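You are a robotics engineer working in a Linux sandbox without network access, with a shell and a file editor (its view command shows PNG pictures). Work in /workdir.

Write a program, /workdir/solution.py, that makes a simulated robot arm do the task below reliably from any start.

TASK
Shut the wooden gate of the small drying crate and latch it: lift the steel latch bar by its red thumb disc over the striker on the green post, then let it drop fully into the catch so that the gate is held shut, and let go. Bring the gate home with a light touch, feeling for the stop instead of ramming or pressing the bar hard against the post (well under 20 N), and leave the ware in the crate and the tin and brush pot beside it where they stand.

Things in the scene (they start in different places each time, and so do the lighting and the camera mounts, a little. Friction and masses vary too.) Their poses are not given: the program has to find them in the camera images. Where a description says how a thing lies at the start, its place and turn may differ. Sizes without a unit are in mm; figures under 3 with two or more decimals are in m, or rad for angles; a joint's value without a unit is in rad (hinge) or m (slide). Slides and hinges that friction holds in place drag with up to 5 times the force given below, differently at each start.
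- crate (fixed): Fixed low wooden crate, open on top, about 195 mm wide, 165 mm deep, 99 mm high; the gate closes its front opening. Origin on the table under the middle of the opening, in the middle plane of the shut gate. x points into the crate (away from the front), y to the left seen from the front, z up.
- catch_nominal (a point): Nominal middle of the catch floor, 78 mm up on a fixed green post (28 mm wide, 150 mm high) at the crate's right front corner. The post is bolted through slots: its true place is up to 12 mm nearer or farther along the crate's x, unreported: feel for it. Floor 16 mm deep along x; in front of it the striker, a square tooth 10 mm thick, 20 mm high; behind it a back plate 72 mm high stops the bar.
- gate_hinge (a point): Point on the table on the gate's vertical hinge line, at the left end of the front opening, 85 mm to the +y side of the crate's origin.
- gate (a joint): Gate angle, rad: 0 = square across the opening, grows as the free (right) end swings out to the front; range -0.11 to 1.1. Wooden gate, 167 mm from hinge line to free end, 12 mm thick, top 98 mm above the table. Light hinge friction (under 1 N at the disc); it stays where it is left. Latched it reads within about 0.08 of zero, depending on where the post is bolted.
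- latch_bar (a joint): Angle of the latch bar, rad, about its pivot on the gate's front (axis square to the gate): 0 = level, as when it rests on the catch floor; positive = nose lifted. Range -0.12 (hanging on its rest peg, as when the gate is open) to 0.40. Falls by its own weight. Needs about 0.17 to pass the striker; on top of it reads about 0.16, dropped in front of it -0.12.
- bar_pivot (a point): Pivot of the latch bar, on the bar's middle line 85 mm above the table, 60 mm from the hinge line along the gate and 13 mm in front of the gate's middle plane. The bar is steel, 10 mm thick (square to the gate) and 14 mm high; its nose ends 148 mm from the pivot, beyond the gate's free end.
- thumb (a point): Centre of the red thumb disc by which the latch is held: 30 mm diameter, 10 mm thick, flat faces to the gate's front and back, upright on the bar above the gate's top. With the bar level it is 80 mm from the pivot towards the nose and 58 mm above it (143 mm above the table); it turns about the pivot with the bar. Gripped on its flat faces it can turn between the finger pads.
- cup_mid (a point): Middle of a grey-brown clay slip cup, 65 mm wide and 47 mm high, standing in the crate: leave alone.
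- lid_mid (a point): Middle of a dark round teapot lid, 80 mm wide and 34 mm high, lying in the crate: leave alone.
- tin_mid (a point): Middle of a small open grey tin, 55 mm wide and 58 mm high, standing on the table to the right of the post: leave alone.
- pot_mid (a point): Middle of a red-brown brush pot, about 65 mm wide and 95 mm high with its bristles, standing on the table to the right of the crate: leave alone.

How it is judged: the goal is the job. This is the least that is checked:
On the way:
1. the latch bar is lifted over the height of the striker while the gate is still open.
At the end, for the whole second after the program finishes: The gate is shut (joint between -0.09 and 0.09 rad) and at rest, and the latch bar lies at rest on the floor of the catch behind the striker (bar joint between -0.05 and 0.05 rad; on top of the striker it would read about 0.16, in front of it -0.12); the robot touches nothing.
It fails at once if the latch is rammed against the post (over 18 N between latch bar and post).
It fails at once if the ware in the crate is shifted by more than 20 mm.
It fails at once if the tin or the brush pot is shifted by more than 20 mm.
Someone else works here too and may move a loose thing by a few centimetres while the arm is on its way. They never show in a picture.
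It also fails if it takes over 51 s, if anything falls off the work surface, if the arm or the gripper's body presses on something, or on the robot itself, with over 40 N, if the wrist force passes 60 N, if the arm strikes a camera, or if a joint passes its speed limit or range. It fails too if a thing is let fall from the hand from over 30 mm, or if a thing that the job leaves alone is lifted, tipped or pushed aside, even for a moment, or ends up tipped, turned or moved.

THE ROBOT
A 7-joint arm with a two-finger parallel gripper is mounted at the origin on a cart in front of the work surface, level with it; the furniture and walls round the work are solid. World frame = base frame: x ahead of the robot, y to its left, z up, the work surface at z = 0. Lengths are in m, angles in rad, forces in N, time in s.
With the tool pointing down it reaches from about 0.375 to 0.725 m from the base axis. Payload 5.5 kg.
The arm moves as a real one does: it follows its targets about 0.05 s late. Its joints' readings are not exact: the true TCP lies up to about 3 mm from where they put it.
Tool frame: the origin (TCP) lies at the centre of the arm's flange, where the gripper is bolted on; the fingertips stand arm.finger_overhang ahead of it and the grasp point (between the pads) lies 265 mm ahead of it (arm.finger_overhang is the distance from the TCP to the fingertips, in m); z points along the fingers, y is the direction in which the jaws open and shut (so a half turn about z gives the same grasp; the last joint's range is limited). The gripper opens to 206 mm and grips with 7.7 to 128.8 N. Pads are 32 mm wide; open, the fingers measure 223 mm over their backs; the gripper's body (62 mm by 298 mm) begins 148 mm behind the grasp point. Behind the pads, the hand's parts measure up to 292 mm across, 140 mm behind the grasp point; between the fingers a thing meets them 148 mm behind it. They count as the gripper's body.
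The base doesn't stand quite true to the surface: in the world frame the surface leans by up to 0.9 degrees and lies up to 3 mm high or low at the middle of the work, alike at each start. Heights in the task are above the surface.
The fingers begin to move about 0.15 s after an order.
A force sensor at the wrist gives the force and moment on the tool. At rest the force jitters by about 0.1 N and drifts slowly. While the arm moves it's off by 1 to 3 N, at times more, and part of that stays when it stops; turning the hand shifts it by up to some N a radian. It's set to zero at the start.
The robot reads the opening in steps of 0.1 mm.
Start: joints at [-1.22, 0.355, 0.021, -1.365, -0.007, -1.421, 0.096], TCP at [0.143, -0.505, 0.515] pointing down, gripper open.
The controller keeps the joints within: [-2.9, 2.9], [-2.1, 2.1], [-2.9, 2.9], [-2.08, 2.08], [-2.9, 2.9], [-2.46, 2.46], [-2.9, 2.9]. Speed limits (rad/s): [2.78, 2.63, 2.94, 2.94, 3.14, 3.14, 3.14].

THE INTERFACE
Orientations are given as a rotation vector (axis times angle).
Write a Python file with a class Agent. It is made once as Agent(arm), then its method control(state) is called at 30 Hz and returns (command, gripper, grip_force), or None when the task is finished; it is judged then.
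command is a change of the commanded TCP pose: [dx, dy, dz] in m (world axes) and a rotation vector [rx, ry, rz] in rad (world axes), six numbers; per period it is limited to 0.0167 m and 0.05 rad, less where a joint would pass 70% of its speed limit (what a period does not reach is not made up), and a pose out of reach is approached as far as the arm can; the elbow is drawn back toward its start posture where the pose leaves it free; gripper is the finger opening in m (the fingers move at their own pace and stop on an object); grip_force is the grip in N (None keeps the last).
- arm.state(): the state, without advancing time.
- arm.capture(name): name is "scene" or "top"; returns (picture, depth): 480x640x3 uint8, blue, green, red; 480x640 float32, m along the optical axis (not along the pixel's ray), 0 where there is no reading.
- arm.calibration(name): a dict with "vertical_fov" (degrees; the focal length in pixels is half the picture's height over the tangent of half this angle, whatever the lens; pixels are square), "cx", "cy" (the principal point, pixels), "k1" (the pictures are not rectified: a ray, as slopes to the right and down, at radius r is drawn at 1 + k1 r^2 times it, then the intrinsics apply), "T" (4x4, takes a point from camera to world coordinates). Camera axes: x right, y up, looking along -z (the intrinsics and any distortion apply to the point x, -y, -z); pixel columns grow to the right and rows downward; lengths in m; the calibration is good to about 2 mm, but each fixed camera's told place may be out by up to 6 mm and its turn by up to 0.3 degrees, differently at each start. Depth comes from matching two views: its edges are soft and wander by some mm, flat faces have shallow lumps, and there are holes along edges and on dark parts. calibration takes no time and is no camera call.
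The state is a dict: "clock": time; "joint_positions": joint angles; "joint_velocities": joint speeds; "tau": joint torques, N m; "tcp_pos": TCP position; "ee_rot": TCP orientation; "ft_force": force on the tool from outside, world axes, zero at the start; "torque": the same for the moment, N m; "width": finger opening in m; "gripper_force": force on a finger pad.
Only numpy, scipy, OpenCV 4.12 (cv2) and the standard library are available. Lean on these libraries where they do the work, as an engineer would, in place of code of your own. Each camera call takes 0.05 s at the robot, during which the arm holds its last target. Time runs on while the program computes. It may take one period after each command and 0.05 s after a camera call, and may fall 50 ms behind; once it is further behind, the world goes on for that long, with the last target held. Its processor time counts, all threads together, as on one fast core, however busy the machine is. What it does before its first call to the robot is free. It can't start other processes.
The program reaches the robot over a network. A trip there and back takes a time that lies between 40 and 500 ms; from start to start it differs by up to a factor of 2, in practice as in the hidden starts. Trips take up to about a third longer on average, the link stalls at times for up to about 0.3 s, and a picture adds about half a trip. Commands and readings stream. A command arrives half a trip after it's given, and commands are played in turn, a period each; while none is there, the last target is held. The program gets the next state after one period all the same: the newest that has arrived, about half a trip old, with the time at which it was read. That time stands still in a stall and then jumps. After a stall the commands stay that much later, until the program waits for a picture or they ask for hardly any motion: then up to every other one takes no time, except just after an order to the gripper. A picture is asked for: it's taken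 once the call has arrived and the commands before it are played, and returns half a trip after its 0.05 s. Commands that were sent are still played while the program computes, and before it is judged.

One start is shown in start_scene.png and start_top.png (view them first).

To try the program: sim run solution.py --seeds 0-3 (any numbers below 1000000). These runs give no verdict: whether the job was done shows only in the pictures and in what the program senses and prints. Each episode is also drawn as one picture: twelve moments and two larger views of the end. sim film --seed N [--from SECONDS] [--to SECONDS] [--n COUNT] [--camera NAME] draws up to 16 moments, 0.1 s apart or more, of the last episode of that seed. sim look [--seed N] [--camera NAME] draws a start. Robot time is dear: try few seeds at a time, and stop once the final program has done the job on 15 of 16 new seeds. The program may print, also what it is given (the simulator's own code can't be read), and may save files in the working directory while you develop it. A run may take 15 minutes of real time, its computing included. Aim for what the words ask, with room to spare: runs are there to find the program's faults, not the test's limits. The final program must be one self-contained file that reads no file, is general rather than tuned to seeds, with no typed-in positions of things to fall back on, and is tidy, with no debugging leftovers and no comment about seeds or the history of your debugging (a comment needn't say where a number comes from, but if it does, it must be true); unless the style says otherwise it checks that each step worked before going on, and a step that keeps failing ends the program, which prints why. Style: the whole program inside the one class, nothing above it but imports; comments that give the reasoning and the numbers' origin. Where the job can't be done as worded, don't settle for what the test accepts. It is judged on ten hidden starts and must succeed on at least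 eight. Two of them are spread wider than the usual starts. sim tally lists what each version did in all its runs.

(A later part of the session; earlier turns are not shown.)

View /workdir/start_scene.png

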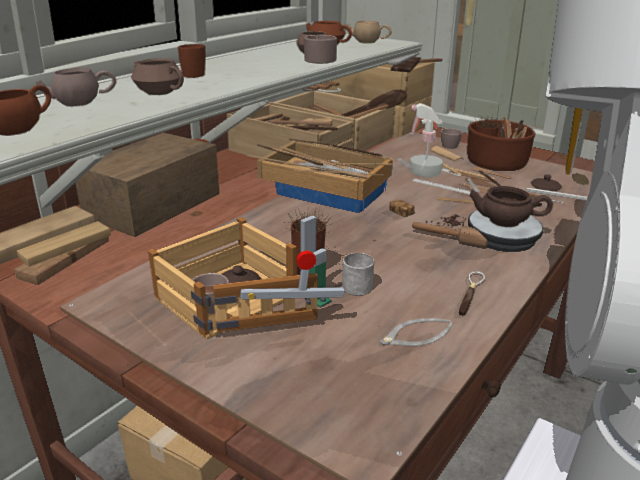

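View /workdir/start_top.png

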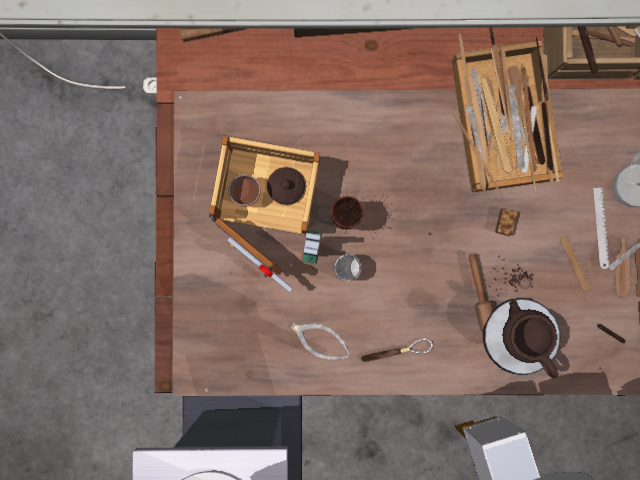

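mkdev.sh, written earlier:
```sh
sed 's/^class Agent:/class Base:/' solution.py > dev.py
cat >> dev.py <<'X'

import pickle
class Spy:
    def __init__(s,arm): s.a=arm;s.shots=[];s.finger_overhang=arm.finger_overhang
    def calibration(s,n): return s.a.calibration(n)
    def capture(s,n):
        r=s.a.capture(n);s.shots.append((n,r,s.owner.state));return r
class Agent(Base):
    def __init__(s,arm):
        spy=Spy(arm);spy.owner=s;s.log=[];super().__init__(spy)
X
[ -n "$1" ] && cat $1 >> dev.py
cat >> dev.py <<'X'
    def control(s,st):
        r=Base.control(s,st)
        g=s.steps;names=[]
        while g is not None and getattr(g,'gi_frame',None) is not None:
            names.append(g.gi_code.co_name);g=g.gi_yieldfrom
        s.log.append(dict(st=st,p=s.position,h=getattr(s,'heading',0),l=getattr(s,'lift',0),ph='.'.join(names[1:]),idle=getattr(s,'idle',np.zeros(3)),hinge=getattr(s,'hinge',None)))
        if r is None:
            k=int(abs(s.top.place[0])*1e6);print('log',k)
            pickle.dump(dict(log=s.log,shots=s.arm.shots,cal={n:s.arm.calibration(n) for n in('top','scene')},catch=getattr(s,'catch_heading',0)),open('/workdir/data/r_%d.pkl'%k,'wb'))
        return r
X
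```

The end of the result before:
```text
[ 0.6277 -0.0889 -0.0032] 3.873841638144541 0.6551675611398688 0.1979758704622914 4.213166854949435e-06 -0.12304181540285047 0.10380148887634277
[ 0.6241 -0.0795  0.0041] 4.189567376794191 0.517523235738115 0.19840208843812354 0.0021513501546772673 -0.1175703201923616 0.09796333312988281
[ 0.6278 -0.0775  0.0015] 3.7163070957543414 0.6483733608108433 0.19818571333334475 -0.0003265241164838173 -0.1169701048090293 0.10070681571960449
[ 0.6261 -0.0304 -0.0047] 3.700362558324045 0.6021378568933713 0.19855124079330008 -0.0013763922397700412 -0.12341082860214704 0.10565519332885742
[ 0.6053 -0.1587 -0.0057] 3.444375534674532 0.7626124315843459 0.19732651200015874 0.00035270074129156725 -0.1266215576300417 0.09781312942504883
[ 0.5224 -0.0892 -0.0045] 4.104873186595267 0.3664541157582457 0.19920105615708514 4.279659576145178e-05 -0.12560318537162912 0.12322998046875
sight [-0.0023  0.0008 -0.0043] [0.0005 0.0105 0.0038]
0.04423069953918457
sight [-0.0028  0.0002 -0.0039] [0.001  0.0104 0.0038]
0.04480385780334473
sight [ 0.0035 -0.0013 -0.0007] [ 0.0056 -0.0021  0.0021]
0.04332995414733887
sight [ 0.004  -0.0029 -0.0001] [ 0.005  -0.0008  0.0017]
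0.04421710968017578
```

```bash
cd /workdir; sh mkdev.sh; sim run dev.py --seeds 0-1; cat > pl.py <<'E'
import pickle,sys,numpy as np,cv2
from scipy.spatial.transform import Rotation as Rot
ims=[]
for k in sys.argv[1:]:
    D=pickle.load(open('data/r_%s.pkl'%k,'rb'));L=D['log']
    L=[l for l in L if l['st']['clock']>6]
    W,H=1900,620;im=np.full((H,W,3),255,np.uint8);t=np.array([l['st']['clock'] for l in L]);X=(t-t[0])/(t[-1]-t[0])*(W-40)+30
    ax=[Rot.from_rotvec([0,0,l['h']]).as_matrix() for l in L]
    F=np.array([(l['st']['ft_force']-l['idle'])@a for l,a in zip(L,ax)]);E=np.array([(l['st']['tcp_pos']-l['p'])@a for l,a in zip(L,ax)])*1e3
    for v in range(-12,13,2): cv2.line(im,(30,200-v*16),(W,200-v*16),(220,)*3 if v else (0,0,0));cv2.putText(im,str(v),(0,204-v*16),0,.4,(0,0,0))
    for v in range(-4,5,1): cv2.line(im,(30,510-v*25),(W,510-v*25),(220,)*3 if v else (0,0,0));cv2.putText(im,str(v),(0,514-v*25),0,.4,(0,0,0))
    for i,c in enumerate([(0,0,255),(0,160,0),(255,0,0)]):
        cv2.polylines(im,[np.c_[X,200-F[:,i]*16].astype(np.int32)],False,c);cv2.polylines(im,[np.c_[X,510-E[:,i].clip(-4.3,4.3)*25].astype(np.int32)],False,c)
    cv2.polylines(im,[np.c_[X,400-np.array([l['st']['gripper_force'] for l in L])*4].astype(np.int32)],False,(200,0,200))
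    cv2.polylines(im,[np.c_[X,400-np.array([l['st']['width'] for l in L])*3000].astype(np.int32)],False,(200,200,0))
    j=0
    for i in range(1,len(L)):
        if L[i]['ph']!=L[i-1]['ph']:
            cv2.line(im,(int(X[i]),0),(int(X[i]),H),(180,180,180));cv2.putText(im,L[i]['ph'].split('.')[-1]+' %.1f'%t[i],(int(X[i]),12+12*(j%3)),0,.4,(0,0,0));j+=1
    ims.append(im)
cv2.imwrite('a.png',np.vstack(ims))
E
```

```text
seed 0: ran (32.26 s, 0.13 s of it while the program computed)
  peaks (forces smoothed over 0.04 s; joint_speed as a share of its limit): {'wrist_N': 19.02, 'joint_speed': 0.26}
  printed:
    Attempt broken off: the arm did not reach its target
    latched? -0.12966508424001377 -0.12307523502017424
    Not latched: gate 0.655 rad from the catch, bar at -0.123 rad.
    sight [ 0.00386352 -0.00223828 -0.00062538] [ 0.00511011 -0.00133919  0.00243509]
    Attempt broken off: the hand met 16 N
    latched? -0.002617405049662648 0.15381572724194512
    Not latched: gate 0.013 rad from the catch, bar at 0.154 rad.
    Giving up: no time is left for another attempt
    log 541008
seed 1: ran (14.9 s, 0.15 s of it while the program computed)
  peaks (forces smoothed over 0.04 s; joint_speed as a share of its limit): {'wrist_N': 2.13, 'joint_speed': 0.28}
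  printed:
    Attempt broken off: the arm did not reach its target
    Giving up: the arm did not reach its target
    log 540739
seed 0 drawn, picture: /workdir/pics/film_10_0.png
seed 1 drawn, picture: /workdir/pics/film_10_1.png
2 run
```

```bash
cd /workdir; python3 pl.py 541008 540739; python3 -c "
import pickle,numpy as np
np.set_printoptions(precision=4,suppress=True,linewidth=200)
for k in (541008,540739):
  L=pickle.load(open('data/r_%d.pkl'%k,'rb'))['log']
  for l in L[:260:8]: print(round(l['st']['clock'],2),l['ph'],l['st']['tcp_pos']-l['p'],abs(l['st']['joint_velocities']).max().round(3))
"
```

View /workdir/a.png

```text
0.0 take_hold.move [-0. -0.  0.] 0.001
0.59 take_hold.move [-0.0022 -0.002  -0.    ] 0.001
0.87 take_hold.move [-0.0127 -0.0108  0.0003] 0.058
1.12 take_hold.move [-0.024  -0.0209  0.0002] 0.178
1.39 take_hold.move [-0.0367 -0.0327  0.0005] 0.299
1.68 take_hold.move [-0.045  -0.0397  0.0004] 0.407
1.91 take_hold.move [-0.0574 -0.0505  0.0005] 0.464
2.21 take_hold.move [-0.0524 -0.0456  0.0007] 0.496
2.47 take_hold.move [-0.0507 -0.0428  0.0008] 0.488
2.74 take_hold.move [-0.0428 -0.0346  0.0022] 0.447
3.0 take_hold.move [-0.0316 -0.0247  0.0021] 0.371
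3.27 take_hold.move [-0.0176 -0.0123  0.0021] 0.26
3.54 take_hold.move [-0.0046 -0.003   0.0006] 0.14
3.82 take_hold.move [-0.0002 -0.0006  0.0017] 0.12
4.05 take_hold.move [-0.0003 -0.0007  0.0304] 0.113
4.34 take_hold.move [ 0.0005 -0.0007  0.0359] 0.401
4.6 take_hold.settle [-0.0009 -0.0002  0.0022] 0.16
4.86 take_hold.settle [-0.0009  0.0002 -0.0002] 0.079
5.15 take_hold.settle [-0.0002 -0.0002  0.0005] 0.071
5.42 take_hold.settle [-0.     -0.0001  0.0004] 0.064
5.67 take_hold.settle [ 0.     -0.0001  0.0004] 0.059
5.94 take_hold.settle [ 0.0001 -0.0002  0.0004] 0.053
6.22 take_hold.settle [ 0.0002 -0.0002  0.0004] 0.047
6.47 take_hold.settle [ 0.0002 -0.0002  0.0004] 0.043
6.72 take_hold.settle [ 0.0003 -0.0002  0.0004] 0.04
7.01 withdraw.jaws [ 0.0003 -0.0002  0.0004] 0.034
7.28 withdraw.jaws [ 0.0001 -0.0002  0.0004] 0.032
7.53 withdraw.jaws [ 0.0001 -0.0001  0.0004] 0.029
7.8 withdraw.jaws.wait [ 0.     -0.0001  0.0004] 0.026
8.08 withdraw.jaws.wait [ 0.     -0.0001  0.0004] 0.023
8.34 withdraw.move [ 0.     -0.0001 -0.0008] 0.021
8.58 withdraw.move [-0.0001 -0.0001 -0.0293] 0.046
8.88 withdraw.move [ 0.0001 -0.0006 -0.0352] 0.407
0.0 take_hold.move [-0. -0.  0.] 0.001
0.65 take_hold.move [-0.0027 -0.0032  0.    ] 0.001
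0.92 take_hold.move [-0.0156 -0.0171  0.0003] 0.065
1.17 take_hold.move [-0.0306 -0.0346  0.0001] 0.197
1.44 take_hold.move [-0.044  -0.0507  0.0004] 0.297
1.7 take_hold.move [-0.0566 -0.0648  0.0004] 0.401
1.98 take_hold.move [-0.0621 -0.0703  0.0006] 0.465
2.25 take_hold.move [-0.0587 -0.0656  0.0007] 0.509
2.52 take_hold.move [-0.0518 -0.0541  0.0012] 0.46
2.76 take_hold.move [-0.0414 -0.0427  0.0021] 0.377
3.04 take_hold.move [-0.0235 -0.0224  0.0019] 0.273
3.31 take_hold.move [-0.0067 -0.0068  0.0007] 0.173
3.58 take_hold.move [-0.0002 -0.0001  0.0027] 0.14
3.83 take_hold.move [-0.0004 -0.0012  0.0335] 0.127
4.11 take_hold.move [ 0.0007 -0.0007  0.0391] 0.389
4.38 take_hold.settle [-0.0008 -0.0004  0.0036] 0.188
4.63 take_hold.settle [-0.0011 -0.     -0.0004] 0.089
4.91 take_hold.settle [-0.0001 -0.0002  0.0006] 0.081
5.18 take_hold.settle [-0.     -0.0001  0.0004] 0.073
5.43 take_hold.settle [ 0.0001 -0.0001  0.0004] 0.066
5.72 take_hold.settle [ 0.0002 -0.0001  0.0004] 0.06
5.97 take_hold.settle [ 0.0002 -0.0001  0.0004] 0.055
6.24 take_hold.settle [ 0.0003 -0.0002  0.0004] 0.049
6.5 take_hold.settle [ 0.0004 -0.0002  0.0004] 0.044
6.78 withdraw.jaws [ 0.0002 -0.0001  0.0004] 0.04
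7.05 withdraw.jaws [ 0.0001 -0.0001  0.0004] 0.036
7.27 withdraw.jaws [ 0.     -0.0001  0.0004] 0.034
7.58 withdraw.jaws.wait [ 0.     -0.0001  0.0004] 0.03
7.81 withdraw.jaws.wait [ 0.     -0.0001  0.0004] 0.027
8.08 withdraw.move [ 0.     -0.0001 -0.0007] 0.025
8.37 withdraw.move [-0.     -0.0001 -0.0274] 0.027
8.64 withdraw.move [ 0.0002 -0.0002 -0.0432] 0.378
8.91 withdraw.move [ 0.0013  0.0003 -0.0065] 0.229
```

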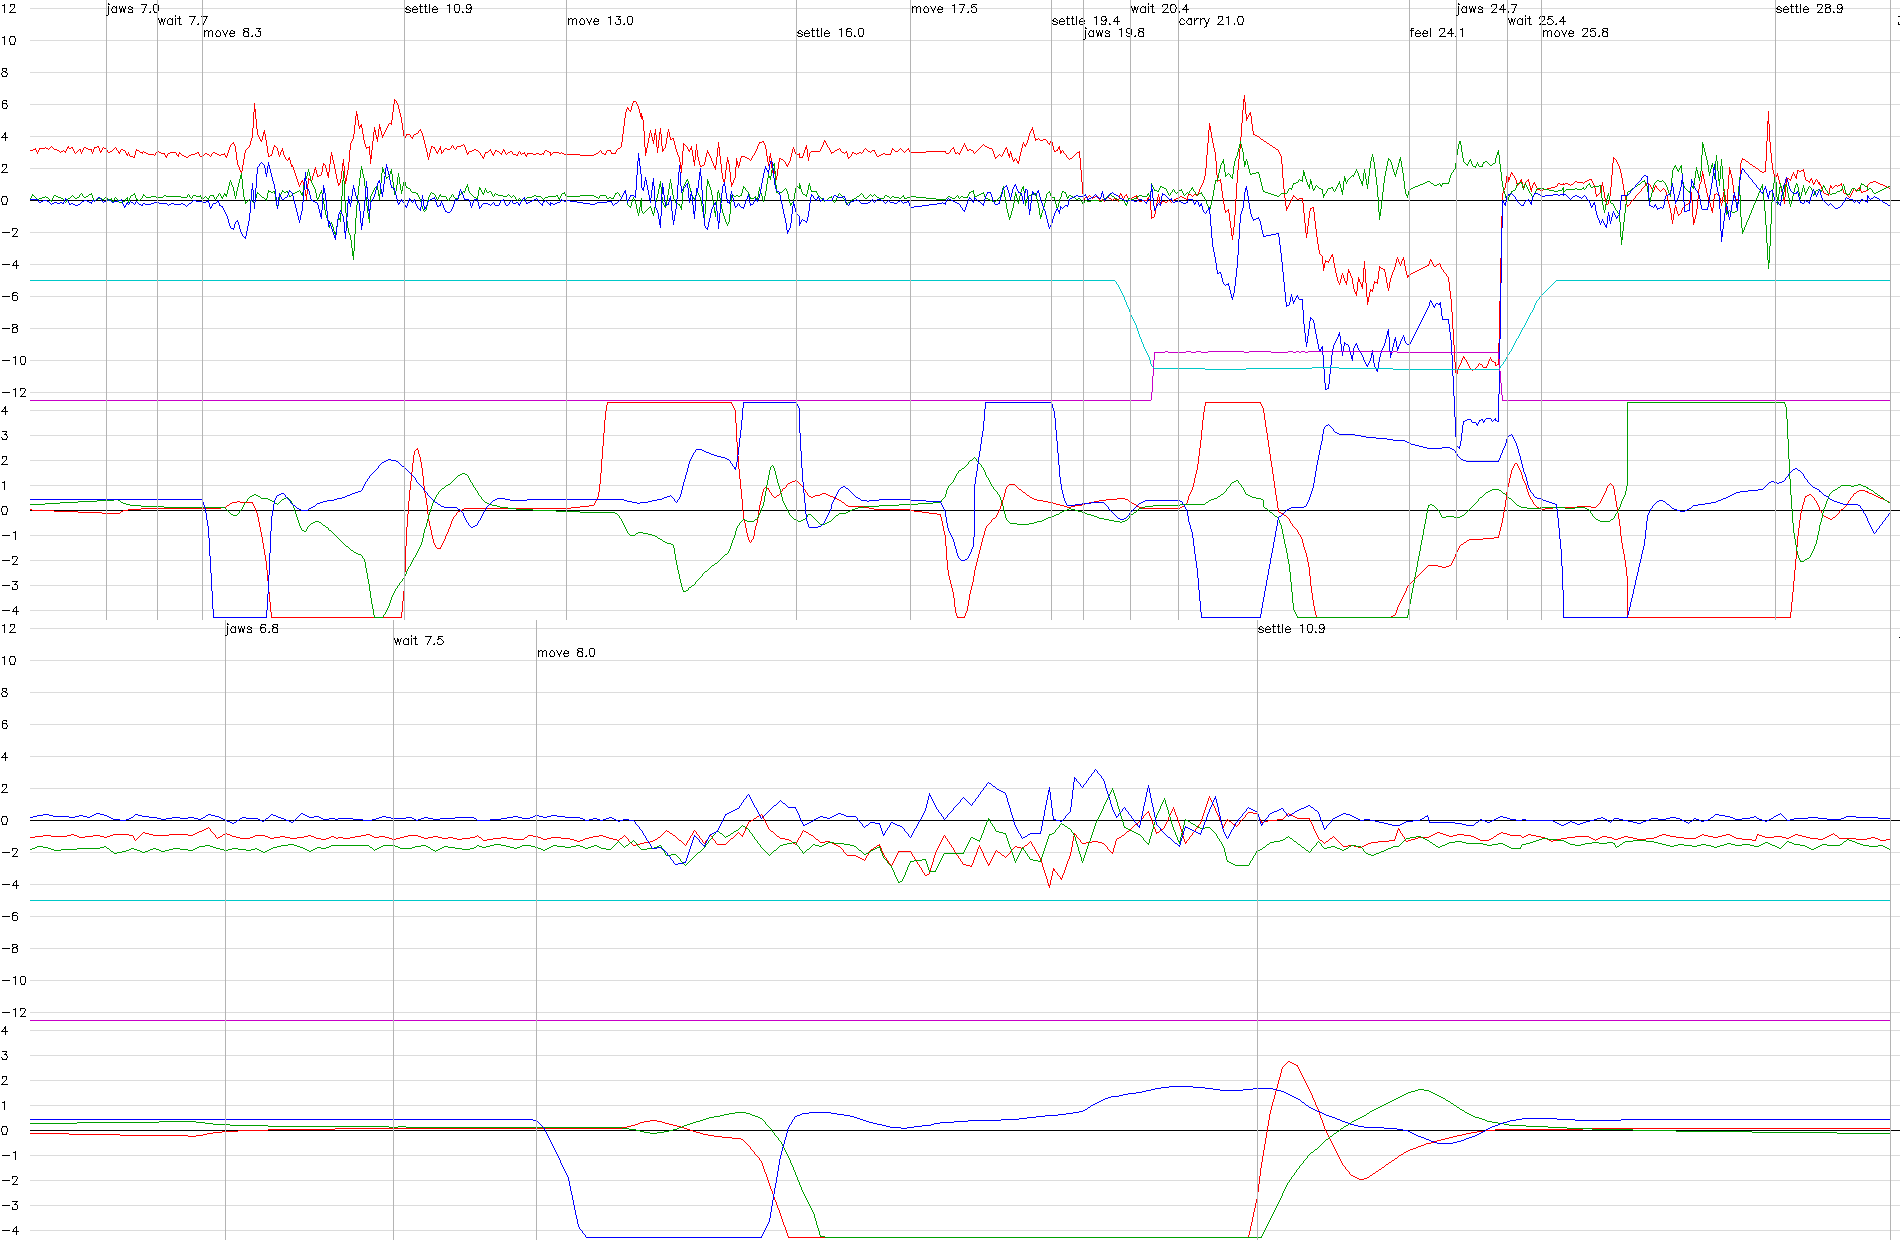

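```bash
cd /workdir; cat > tb.py <<'E'
import pickle,sys,numpy as np
from scipy.spatial.transform import Rotation as Rot
np.set_printoptions(precision=3,suppress=True,linewidth=220)
L=pickle.load(open('data/r_%s.pkl'%sys.argv[1],'rb'))['log'];a,b,s=map(float,sys.argv[2:5])
for l in [l for l in L if a<l['st']['clock']<b][::int(s)]:
    st=l['st'];R=Rot.from_rotvec(st['ee_rot']);g=st['tcp_pos']+R.apply([0,0,.265])-l['hinge']
    al=np.sqrt(g[0]**2+g[1]**2-.013**2);h=(np.arctan2(g[1],g[0])+np.arctan2(.013,al))%(2*np.pi);lift=np.arctan2(g[2]-.085,al-.06)-np.arctan2(58,80);r=np.hypot(g[2]-.085,al-.06)-np.hypot(.08,.058)
    A=Rot.from_rotvec([0,0,h]).as_matrix();F=(st['ft_force']-l['idle'])@A;q=lift+np.arctan2(58,80)
    er=(R*Rot.from_matrix(A*[-1,1,-1]).inv()).as_rotvec()@A
    print('%.2f %-7s h %.4f %.4f l %.3f %.3f r %5.2f  Fn %5.1f Fl %5.1f Fr %5.1f'%(st['clock'],l['ph'].split('.')[-1],l['h'],h,l['l'],lift,r*1e3,F[1],-F[0]*np.sin(q)+F[2]*np.cos(q),F[0]*np.cos(q)+F[2]*np.sin(q)),er,st['joint_velocities'].round(2),round(st['width']*1e3,1))
E
python3 tb.py 541008 20.5 26 2
```

```text
20.53 wait    h 3.8739 3.8744 l -0.123 -0.120 r -0.01  Fn   0.3 Fl   0.0 Fr  -0.1 [ 0.     0.001 -0.   ] [ 0.01  0.   -0.01  0.01  0.    0.   -0.  ] 21.4
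20.62 wait    h 3.8739 3.8753 l -0.123 -0.119 r -0.06  Fn   0.2 Fl  -0.1 Fr  -0.1 [ 0.     0.001 -0.001] [ 0.    0.   -0.01  0.    0.01 -0.   -0.  ] 16.1
20.67 wait    h 3.8739 3.8753 l -0.123 -0.118 r -0.06  Fn   0.1 Fl   0.0 Fr  -0.1 [ 0.     0.001 -0.001] [ 0.01  0.   -0.01  0.    0.    0.   -0.  ] 13.0
20.73 wait    h 3.8739 3.8758 l -0.123 -0.118 r -0.06  Fn   0.6 Fl  -0.1 Fr  -1.2 [ 0.     0.001 -0.002] [ 0.    0.   -0.01  0.    0.01 -0.   -0.01] 10.4
20.80 wait    h 3.8739 3.8759 l -0.123 -0.118 r -0.08  Fn   0.8 Fl  -0.1 Fr  -0.5 [ 0.     0.001 -0.002] [ 0.    0.   -0.01  0.    0.01  0.   -0.  ] 10.4
20.88 wait    h 3.8739 3.8759 l -0.123 -0.118 r -0.08  Fn   0.6 Fl   0.3 Fr  -0.0 [ 0.     0.001 -0.003] [ 0.    0.   -0.01  0.    0.   -0.   -0.01] 10.4
20.95 wait    h 3.8739 3.8760 l -0.123 -0.118 r -0.08  Fn   0.5 Fl   0.2 Fr  -0.1 [ 0.     0.001 -0.003] [ 0.01  0.   -0.01  0.    0.    0.   -0.  ] 10.4
21.01 wait    h 3.8739 3.8761 l -0.123 -0.118 r -0.08  Fn   0.4 Fl  -0.1 Fr   0.0 [ 0.     0.001 -0.003] [ 0.01  0.   -0.01  0.    0.    0.   -0.  ] 10.4
21.08 carry   h 3.8739 3.8762 l -0.122 -0.118 r -0.08  Fn   0.6 Fl  -0.2 Fr   0.1 [ 0.     0.001 -0.003] [ 0.    0.   -0.01  0.    0.   -0.   -0.  ] 10.4
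21.15 carry   h 3.8739 3.8763 l -0.118 -0.118 r -0.09  Fn   0.5 Fl  -0.1 Fr  -0.1 [ 0.001  0.001 -0.003] [ 0.01  0.   -0.01  0.    0.   -0.   -0.  ] 10.4
21.22 carry   h 3.8739 3.8763 l -0.108 -0.118 r -0.09  Fn   0.8 Fl  -0.0 Fr   0.2 [ 0.001  0.001 -0.003] [ 0.    0.   -0.01  0.    0.    0.   -0.  ] 10.4
21.28 carry   h 3.8739 3.8764 l -0.090 -0.118 r -0.09  Fn   0.3 Fl  -0.2 Fr   0.2 [ 0.001  0.001 -0.003] [ 0.    0.   -0.01  0.    0.    0.   -0.  ] 10.4
21.34 carry   h 3.8739 3.8765 l -0.065 -0.118 r -0.09  Fn   0.5 Fl  -0.6 Fr   0.6 [ 0.001  0.001 -0.003] [ 0.01  0.   -0.01  0.    0.   -0.   -0.  ] 10.4
21.39 carry   h 3.8739 3.8770 l -0.033 -0.117 r -0.10  Fn   0.0 Fl  -1.5 Fr   1.0 [ 0.001  0.001 -0.003] [ 0.01  0.   -0.01  0.01  0.   -0.    0.  ] 10.3
21.48 carry   h 3.8739 3.8794 l 0.005 -0.112 r -0.12  Fn  -0.0 Fl  -4.3 Fr   1.8 [ 0.001  0.001 -0.006] [ 0.01  0.   -0.    0.03  0.   -0.03  0.  ] 10.3
21.55 carry   h 3.8739 3.8791 l 0.046 -0.101 r -0.10  Fn   1.2 Fl  -4.6 Fr  -1.3 [ 0.001  0.001 -0.004] [ 0.02  0.    0.    0.06 -0.   -0.07  0.01] 10.3
21.62 carry   h 3.8739 3.8790 l 0.089 -0.079 r -0.00  Fn   2.5 Fl  -4.4 Fr  -2.8 [ 0.     0.001 -0.006] [ 0.03 -0.    0.    0.09  0.   -0.11  0.05] 10.3
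21.65 carry   h 3.8739 3.8791 l 0.132 -0.069 r  0.04  Fn   1.5 Fl  -4.1 Fr  -3.5 [-0.     0.001 -0.006] [ 0.03  0.    0.    0.1   0.   -0.12  0.05] 10.3
21.75 carry   h 3.8739 3.8794 l 0.171 -0.023 r  0.27  Fn   1.4 Fl  -3.7 Fr  -5.6 [-0.001 -0.    -0.009] [ 0.04 -0.    0.    0.13  0.   -0.14  0.07] 10.2
21.81 carry   h 3.8739 3.8783 l 0.206 0.008 r  0.30  Fn   2.8 Fl  -4.1 Fr  -1.1 [-0.002 -0.001 -0.009] [ 0.04  0.    0.02  0.13 -0.   -0.16  0.07] 10.2
21.88 carry   h 3.8739 3.8727 l 0.235 0.055 r  0.11  Fn   2.8 Fl  -4.2 Fr   4.4 [-0.004 -0.001 -0.004] [ 0.04 -0.01  0.04  0.14 -0.   -0.16  0.08] 10.3
21.93 carry   h 3.8739 3.8705 l 0.257 0.092 r -0.08  Fn   2.5 Fl  -2.6 Fr   4.3 [-0.004  0.    -0.001] [ 0.04 -0.02  0.04  0.14 -0.01 -0.14  0.08] 10.4
21.98 carry   h 3.8739 3.8709 l 0.271 0.129 r -0.25  Fn   1.6 Fl  -4.3 Fr   3.4 [-0.004  0.001 -0.001] [ 0.04 -0.01  0.04  0.14 -0.01 -0.13  0.07] 10.4
22.08 carry   h 3.8739 3.8717 l 0.278 0.194 r -0.44  Fn   1.7 Fl  -3.7 Fr   1.9 [-0.003  0.002 -0.001] [ 0.04  0.    0.03  0.11 -0.02 -0.11  0.07] 10.4
22.15 carry   h 3.8739 3.8720 l 0.280 0.228 r -0.44  Fn   0.5 Fl  -4.3 Fr   0.7 [-0.002  0.002 -0.   ] [ 0.04 -0.    0.03  0.09 -0.02 -0.08  0.05] 10.4
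22.15 carry   h 3.8740 3.8720 l 0.280 0.228 r -0.44  Fn   0.5 Fl  -4.3 Fr   0.7 [-0.002  0.002 -0.   ] [ 0.04 -0.    0.03  0.09 -0.02 -0.08  0.05] 10.4
22.15 carry   h 3.8748 3.8720 l 0.280 0.228 r -0.44  Fn   0.5 Fl  -4.3 Fr   0.7 [-0.002  0.002 -0.   ] [ 0.04 -0.    0.03  0.09 -0.02 -0.08  0.05] 10.4
22.35 carry   h 3.8776 3.8725 l 0.280 0.281 r -0.46  Fn   0.2 Fl  -3.7 Fr   0.3 [-0.001  0.001  0.001] [ 0.   -0.    0.    0.01 -0.   -0.01  0.  ] 10.5
22.42 carry   h 3.8834 3.8727 l 0.280 0.283 r -0.39  Fn   0.4 Fl  -3.7 Fr  -3.3 [-0.001  0.002  0.001] [ 0.   -0.01  0.   -0.    0.    0.    0.  ] 10.5
22.49 carry   h 3.8929 3.8728 l 0.280 0.285 r -0.33  Fn   0.7 Fl  -3.8 Fr  -5.3 [-0.001  0.002  0.001] [-0.   -0.    0.    0.    0.   -0.    0.01] 10.5
22.55 carry   h 3.9066 3.8727 l 0.280 0.286 r -0.33  Fn   1.0 Fl  -4.1 Fr  -5.0 [-0.001  0.002  0.001] [-0. -0. -0.  0.  0.  0. -0.] 10.5
22.62 carry   h 3.9246 3.8727 l 0.280 0.286 r -0.33  Fn   1.3 Fl  -3.8 Fr  -4.9 [-0.001  0.002  0.001] [ 0. -0. -0. -0. -0.  0. -0.] 10.5
22.68 carry   h 3.9470 3.8726 l 0.280 0.286 r -0.31  Fn   1.8 Fl  -4.1 Fr  -6.3 [-0.001  0.002  0.002] [ 0.   -0.    0.    0.   -0.   -0.01 -0.04] 10.5
22.75 carry   h 3.9736 3.8739 l 0.280 0.290 r -0.26  Fn   0.6 Fl  -4.0 Fr  -6.8 [-0.     0.002  0.008] [ 0.   -0.    0.02  0.02 -0.01 -0.02 -0.11] 10.6
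22.80 carry   h 4.0040 3.8770 l 0.280 0.299 r -0.21  Fn   0.6 Fl  -4.1 Fr  -6.3 [0.    0.002 0.013] [-0.   -0.    0.03  0.04 -0.02 -0.02 -0.16] 10.7
22.88 carry   h 4.0378 3.8904 l 0.280 0.319 r  0.02  Fn   0.2 Fl  -2.8 Fr  -9.7 [0.002 0.003 0.018] [-0.05  0.    0.06  0.06 -0.02 -0.02 -0.24] 10.9
22.94 carry   h 4.0744 3.9077 l 0.280 0.331 r  0.22  Fn  -0.5 Fl  -2.3 Fr -10.9 [0.004 0.005 0.016] [-0.09  0.03  0.07  0.08 -0.03 -0.03 -0.29] 10.8
23.00 carry   h 4.1131 3.9289 l 0.280 0.334 r  0.28  Fn  -0.0 Fl  -3.5 Fr -11.9 [0.005 0.005 0.012] [-0.11  0.05  0.08  0.09 -0.04 -0.04 -0.35] 10.8
23.08 carry   h 4.1532 3.9625 l 0.280 0.330 r  0.26  Fn  -0.2 Fl  -1.8 Fr  -9.7 [0.004 0.005 0.009] [-0.13  0.07  0.1   0.11 -0.05 -0.05 -0.42] 10.7
23.15 carry   h 4.1940 3.9936 l 0.280 0.328 r  0.24  Fn   0.1 Fl  -0.3 Fr  -9.9 [0.004 0.005 0.007] [-0.14  0.08  0.12  0.14 -0.06 -0.06 -0.48] 10.6
23.22 carry   h 4.2345 4.0278 l 0.280 0.328 r  0.24  Fn   0.4 Fl  -0.9 Fr -10.2 [0.004 0.005 0.005] [-0.14  0.09  0.13  0.15 -0.07 -0.07 -0.52] 10.6
23.27 carry   h 4.2740 4.0550 l 0.280 0.328 r  0.24  Fn   0.3 Fl  -1.6 Fr -10.0 [0.004 0.005 0.005] [-0.15  0.09  0.14  0.16 -0.07 -0.08 -0.55] 10.6
23.33 carry   h 4.3117 4.0933 l 0.280 0.328 r  0.23  Fn   0.2 Fl  -0.8 Fr -10.9 [0.004 0.004 0.004] [-0.15  0.1   0.15  0.18 -0.08 -0.08 -0.58] 10.6
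23.40 carry   h 4.3470 4.1335 l 0.280 0.327 r  0.22  Fn   0.5 Fl  -1.2 Fr -10.5 [0.004 0.004 0.003] [-0.15  0.11  0.16  0.19 -0.08 -0.09 -0.59] 10.6
23.48 carry   h 4.3792 4.1802 l 0.280 0.327 r  0.21  Fn   1.1 Fl  -2.4 Fr -10.7 [0.004 0.004 0.002] [-0.14  0.12  0.16  0.2  -0.09 -0.1  -0.59] 10.5
23.55 carry   h 4.4078 4.2272 l 0.280 0.327 r  0.20  Fn   1.2 Fl  -1.0 Fr -11.6 [0.004 0.004 0.   ] [-0.13  0.12  0.16  0.21 -0.09 -0.1  -0.58] 10.5
23.61 carry   h 4.4323 4.2633 l 0.280 0.326 r  0.19  Fn   1.3 Fl  -1.7 Fr -11.6 [ 0.004  0.004 -0.001] [-0.12  0.12  0.16  0.21 -0.09 -0.1  -0.56] 10.5
23.68 carry   h 4.4525 4.3032 l 0.280 0.326 r  0.18  Fn  -1.8 Fl  -2.5 Fr -10.3 [ 0.004  0.004 -0.002] [-0.11  0.12  0.15  0.2  -0.09 -0.1  -0.53] 10.4
23.73 carry   h 4.4683 4.3363 l 0.280 0.326 r  0.17  Fn   0.7 Fl  -1.6 Fr  -9.9 [ 0.004  0.004 -0.004] [-0.1   0.11  0.14  0.2  -0.08 -0.1  -0.5 ] 10.4
23.81 carry   h 4.4799 4.3755 l 0.280 0.326 r  0.16  Fn   1.9 Fl  -1.5 Fr -11.0 [ 0.004  0.003 -0.005] [-0.08  0.1   0.12  0.18 -0.08 -0.09 -0.45] 10.4
23.88 carry   h 4.4874 4.4067 l 0.280 0.325 r  0.15  Fn   1.1 Fl  -1.5 Fr  -9.5 [ 0.004  0.003 -0.006] [-0.06  0.09  0.1   0.16 -0.07 -0.08 -0.39] 10.3
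23.94 carry   h 4.4917 4.4338 l 0.280 0.325 r  0.14  Fn   2.4 Fl  -1.7 Fr  -9.7 [ 0.004  0.003 -0.007] [-0.05  0.08  0.08  0.14 -0.05 -0.07 -0.34] 10.3
24.01 carry   h 4.4933 4.4565 l 0.280 0.325 r  0.13  Fn   0.3 Fl  -1.6 Fr  -9.7 [ 0.004  0.003 -0.008] [-0.04  0.07  0.06  0.12 -0.04 -0.06 -0.28] 10.3
24.06 carry   h 4.4936 4.4703 l 0.280 0.323 r  0.12  Fn   0.5 Fl  -1.5 Fr -10.1 [ 0.004  0.003 -0.008] [-0.03  0.06  0.05  0.1  -0.03 -0.05 -0.23] 10.3
24.06 feel    h 4.4936 4.4703 l 0.280 0.323 r  0.12  Fn   0.5 Fl  -1.5 Fr -10.1 [ 0.004  0.003 -0.008] [-0.03  0.06  0.05  0.1  -0.03 -0.05 -0.23] 10.3
24.06 feel    h 4.4936 4.4703 l 0.280 0.323 r  0.12  Fn   0.5 Fl  -1.5 Fr -10.1 [ 0.004  0.003 -0.008] [-0.03  0.06  0.05  0.1  -0.03 -0.05 -0.23] 10.3
24.06 feel    h 4.4936 4.4703 l 0.280 0.323 r  0.12  Fn   0.5 Fl  -1.5 Fr -10.1 [ 0.004  0.003 -0.008] [-0.03  0.06  0.05  0.1  -0.03 -0.05 -0.23] 10.3
24.34 feel    h 4.4952 4.5061 l 0.280 0.320 r  0.09  Fn   1.1 Fl  -0.6 Fr  -7.3 [ 0.004  0.003 -0.01 ] [-0.    0.01 -0.    0.01  0.   -0.   -0.01] 10.3
24.42 feel    h 4.4969 4.5065 l 0.280 0.320 r  0.09  Fn   0.9 Fl  -0.5 Fr  -7.7 [ 0.004  0.003 -0.01 ] [-0.   -0.   -0.   -0.   -0.   -0.   -0.02] 10.3
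24.47 feel    h 4.4985 4.5065 l 0.280 0.320 r  0.09  Fn   1.0 Fl  -0.5 Fr  -7.5 [ 0.004  0.003 -0.009] [ 0.    0.    0.    0.   -0.   -0.   -0.02] 10.3
24.50 feel    h 4.5002 4.5069 l 0.280 0.321 r  0.10  Fn   1.1 Fl  -0.9 Fr  -8.6 [ 0.004  0.003 -0.009] [ 0.   -0.    0.    0.    0.    0.   -0.01] 10.3
24.61 feel    h 4.5019 4.5095 l 0.280 0.320 r  0.14  Fn   1.7 Fl  -0.0 Fr -11.1 [ 0.004  0.003 -0.01 ] [ 0.    0.01 -0.01  0.01  0.    0.   -0.01] 10.3
24.68 jaws    h 4.5027 4.5093 l 0.280 0.313 r  0.32  Fn   2.8 Fl  -0.2 Fr -18.8 [ 0.004  0.002 -0.011] [ 0.    0.01 -0.02  0.01  0.    0.   -0.01] 10.2
24.73 jaws    h 4.5027 4.5090 l 0.280 0.309 r  0.41  Fn   3.7 Fl  -0.8 Fr -18.4 [ 0.004  0.002 -0.01 ] [ 0.01  0.01 -0.02  0.01  0.    0.   -0.03] 10.2
24.82 jaws    h 4.5027 4.5111 l 0.280 0.307 r  0.40  Fn   2.2 Fl  -0.0 Fr -17.0 [ 0.004  0.002 -0.01 ] [ 0.01  0.01 -0.02  0.02  0.01 -0.   -0.03] 10.2
24.89 jaws    h 4.5027 4.5120 l 0.280 0.307 r  0.40  Fn   2.3 Fl   0.3 Fr -17.5 [ 0.004  0.002 -0.009] [ 0.01  0.01 -0.02  0.02  0.01 -0.01 -0.03] 10.3
24.95 jaws    h 4.5027 4.5136 l 0.280 0.307 r  0.40  Fn   2.5 Fl  -0.0 Fr -17.5 [ 0.004  0.002 -0.01 ] [ 0.01  0.01 -0.02  0.02  0.01 -0.01 -0.03] 10.3
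25.02 jaws    h 4.5027 4.5154 l 0.280 0.307 r  0.40  Fn   2.2 Fl   0.1 Fr -17.1 [ 0.004  0.002 -0.01 ] [ 0.01  0.01 -0.02  0.02  0.01 -0.01 -0.03] 10.2
25.07 jaws    h 4.5027 4.5166 l 0.280 0.307 r  0.40  Fn   2.6 Fl   0.3 Fr -17.2 [ 0.004  0.002 -0.01 ] [ 0.01  0.01 -0.02  0.02  0.01 -0.01 -0.03] 10.2
25.15 jaws    h 4.5027 4.5179 l 0.280 0.307 r  0.40  Fn   2.4 Fl  -0.1 Fr -17.1 [ 0.004  0.002 -0.01 ] [ 0.01  0.01 -0.02  0.01  0.01 -0.   -0.01] 10.2
25.19 jaws    h 4.5027 4.5178 l 0.280 0.307 r  0.40  Fn   2.7 Fl   0.1 Fr -17.2 [ 0.004  0.002 -0.01 ] [ 0.01  0.01 -0.02  0.01  0.01  0.   -0.01] 10.2
25.28 jaws    h 4.5027 4.5172 l 0.280 0.301 r  1.33  Fn   0.9 Fl  -0.3 Fr   0.2 [ 0.004  0.001 -0.01 ] [ 0.   -0.   -0.05  0.02 -0.   -0.01 -0.  ] 11.9
25.35 wait    h 4.5027 4.5168 l 0.280 0.290 r  2.87  Fn  -0.3 Fl  -1.1 Fr   1.5 [ 0.005 -0.001 -0.012] [ 0.01  0.   -0.06  0.01  0.    0.   -0.01] 14.7
25.39 wait    h 4.5027 4.5160 l 0.280 0.283 r  3.59  Fn   0.5 Fl  -1.1 Fr   1.4 [ 0.005 -0.002 -0.012] [ 0.02  0.01 -0.06  0.01  0.01  0.   -0.01] 16.5
25.48 wait    h 4.5027 4.5117 l 0.280 0.278 r  3.35  Fn   1.0 Fl  -0.8 Fr   0.5 [ 0.003 -0.002 -0.009] [ 0.03  0.02 -0.04  0.    0.04  0.   -0.01] 20.5
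25.56 wait    h 4.5027 4.5074 l 0.280 0.279 r  2.06  Fn   0.6 Fl  -0.8 Fr   0.2 [ 0.002 -0.001 -0.005] [ 0.03  0.02 -0.03 -0.    0.02  0.   -0.01] 24.3
25.62 wait    h 4.5027 4.5048 l 0.280 0.281 r  1.16  Fn   0.6 Fl  -1.0 Fr   0.8 [ 0.001 -0.    -0.002] [ 0.02  0.01 -0.02  0.    0.02  0.   -0.01] 27.4
25.67 wait    h 4.5027 4.5035 l 0.280 0.281 r  0.73  Fn   0.2 Fl  -0.6 Fr   0.6 [ 0.  0. -0.] [ 0.02  0.01 -0.02  0.    0.02  0.   -0.01] 29.5
25.74 wait    h 4.5027 4.5031 l 0.280 0.283 r  0.35  Fn   0.7 Fl  -0.3 Fr   0.7 [-0.  0.  0.] [ 0.02  0.01 -0.02  0.01  0.01  0.   -0.01] 33.0
25.78 wait    h 4.5027 4.5035 l 0.280 0.284 r  0.30  Fn   0.7 Fl  -0.3 Fr   0.5 [ 0.     0.001 -0.   ] [ 0.01  0.01 -0.02  0.01  0.01  0.   -0.01] 35.0
25.78 wait    h 4.5027 4.5035 l 0.280 0.284 r  0.30  Fn   0.7 Fl  -0.3 Fr   0.5 [ 0.     0.001 -0.   ] [ 0.01  0.01 -0.02  0.01  0.01  0.   -0.01] 35.0
25.78 move    h 4.5027 4.5035 l 0.280 0.284 r  0.30  Fn   0.7 Fl  -0.3 Fr   0.5 [ 0.     0.001 -0.   ] [ 0.01  0.01 -0.02  0.01  0.01  0.   -0.01] 35.0
```

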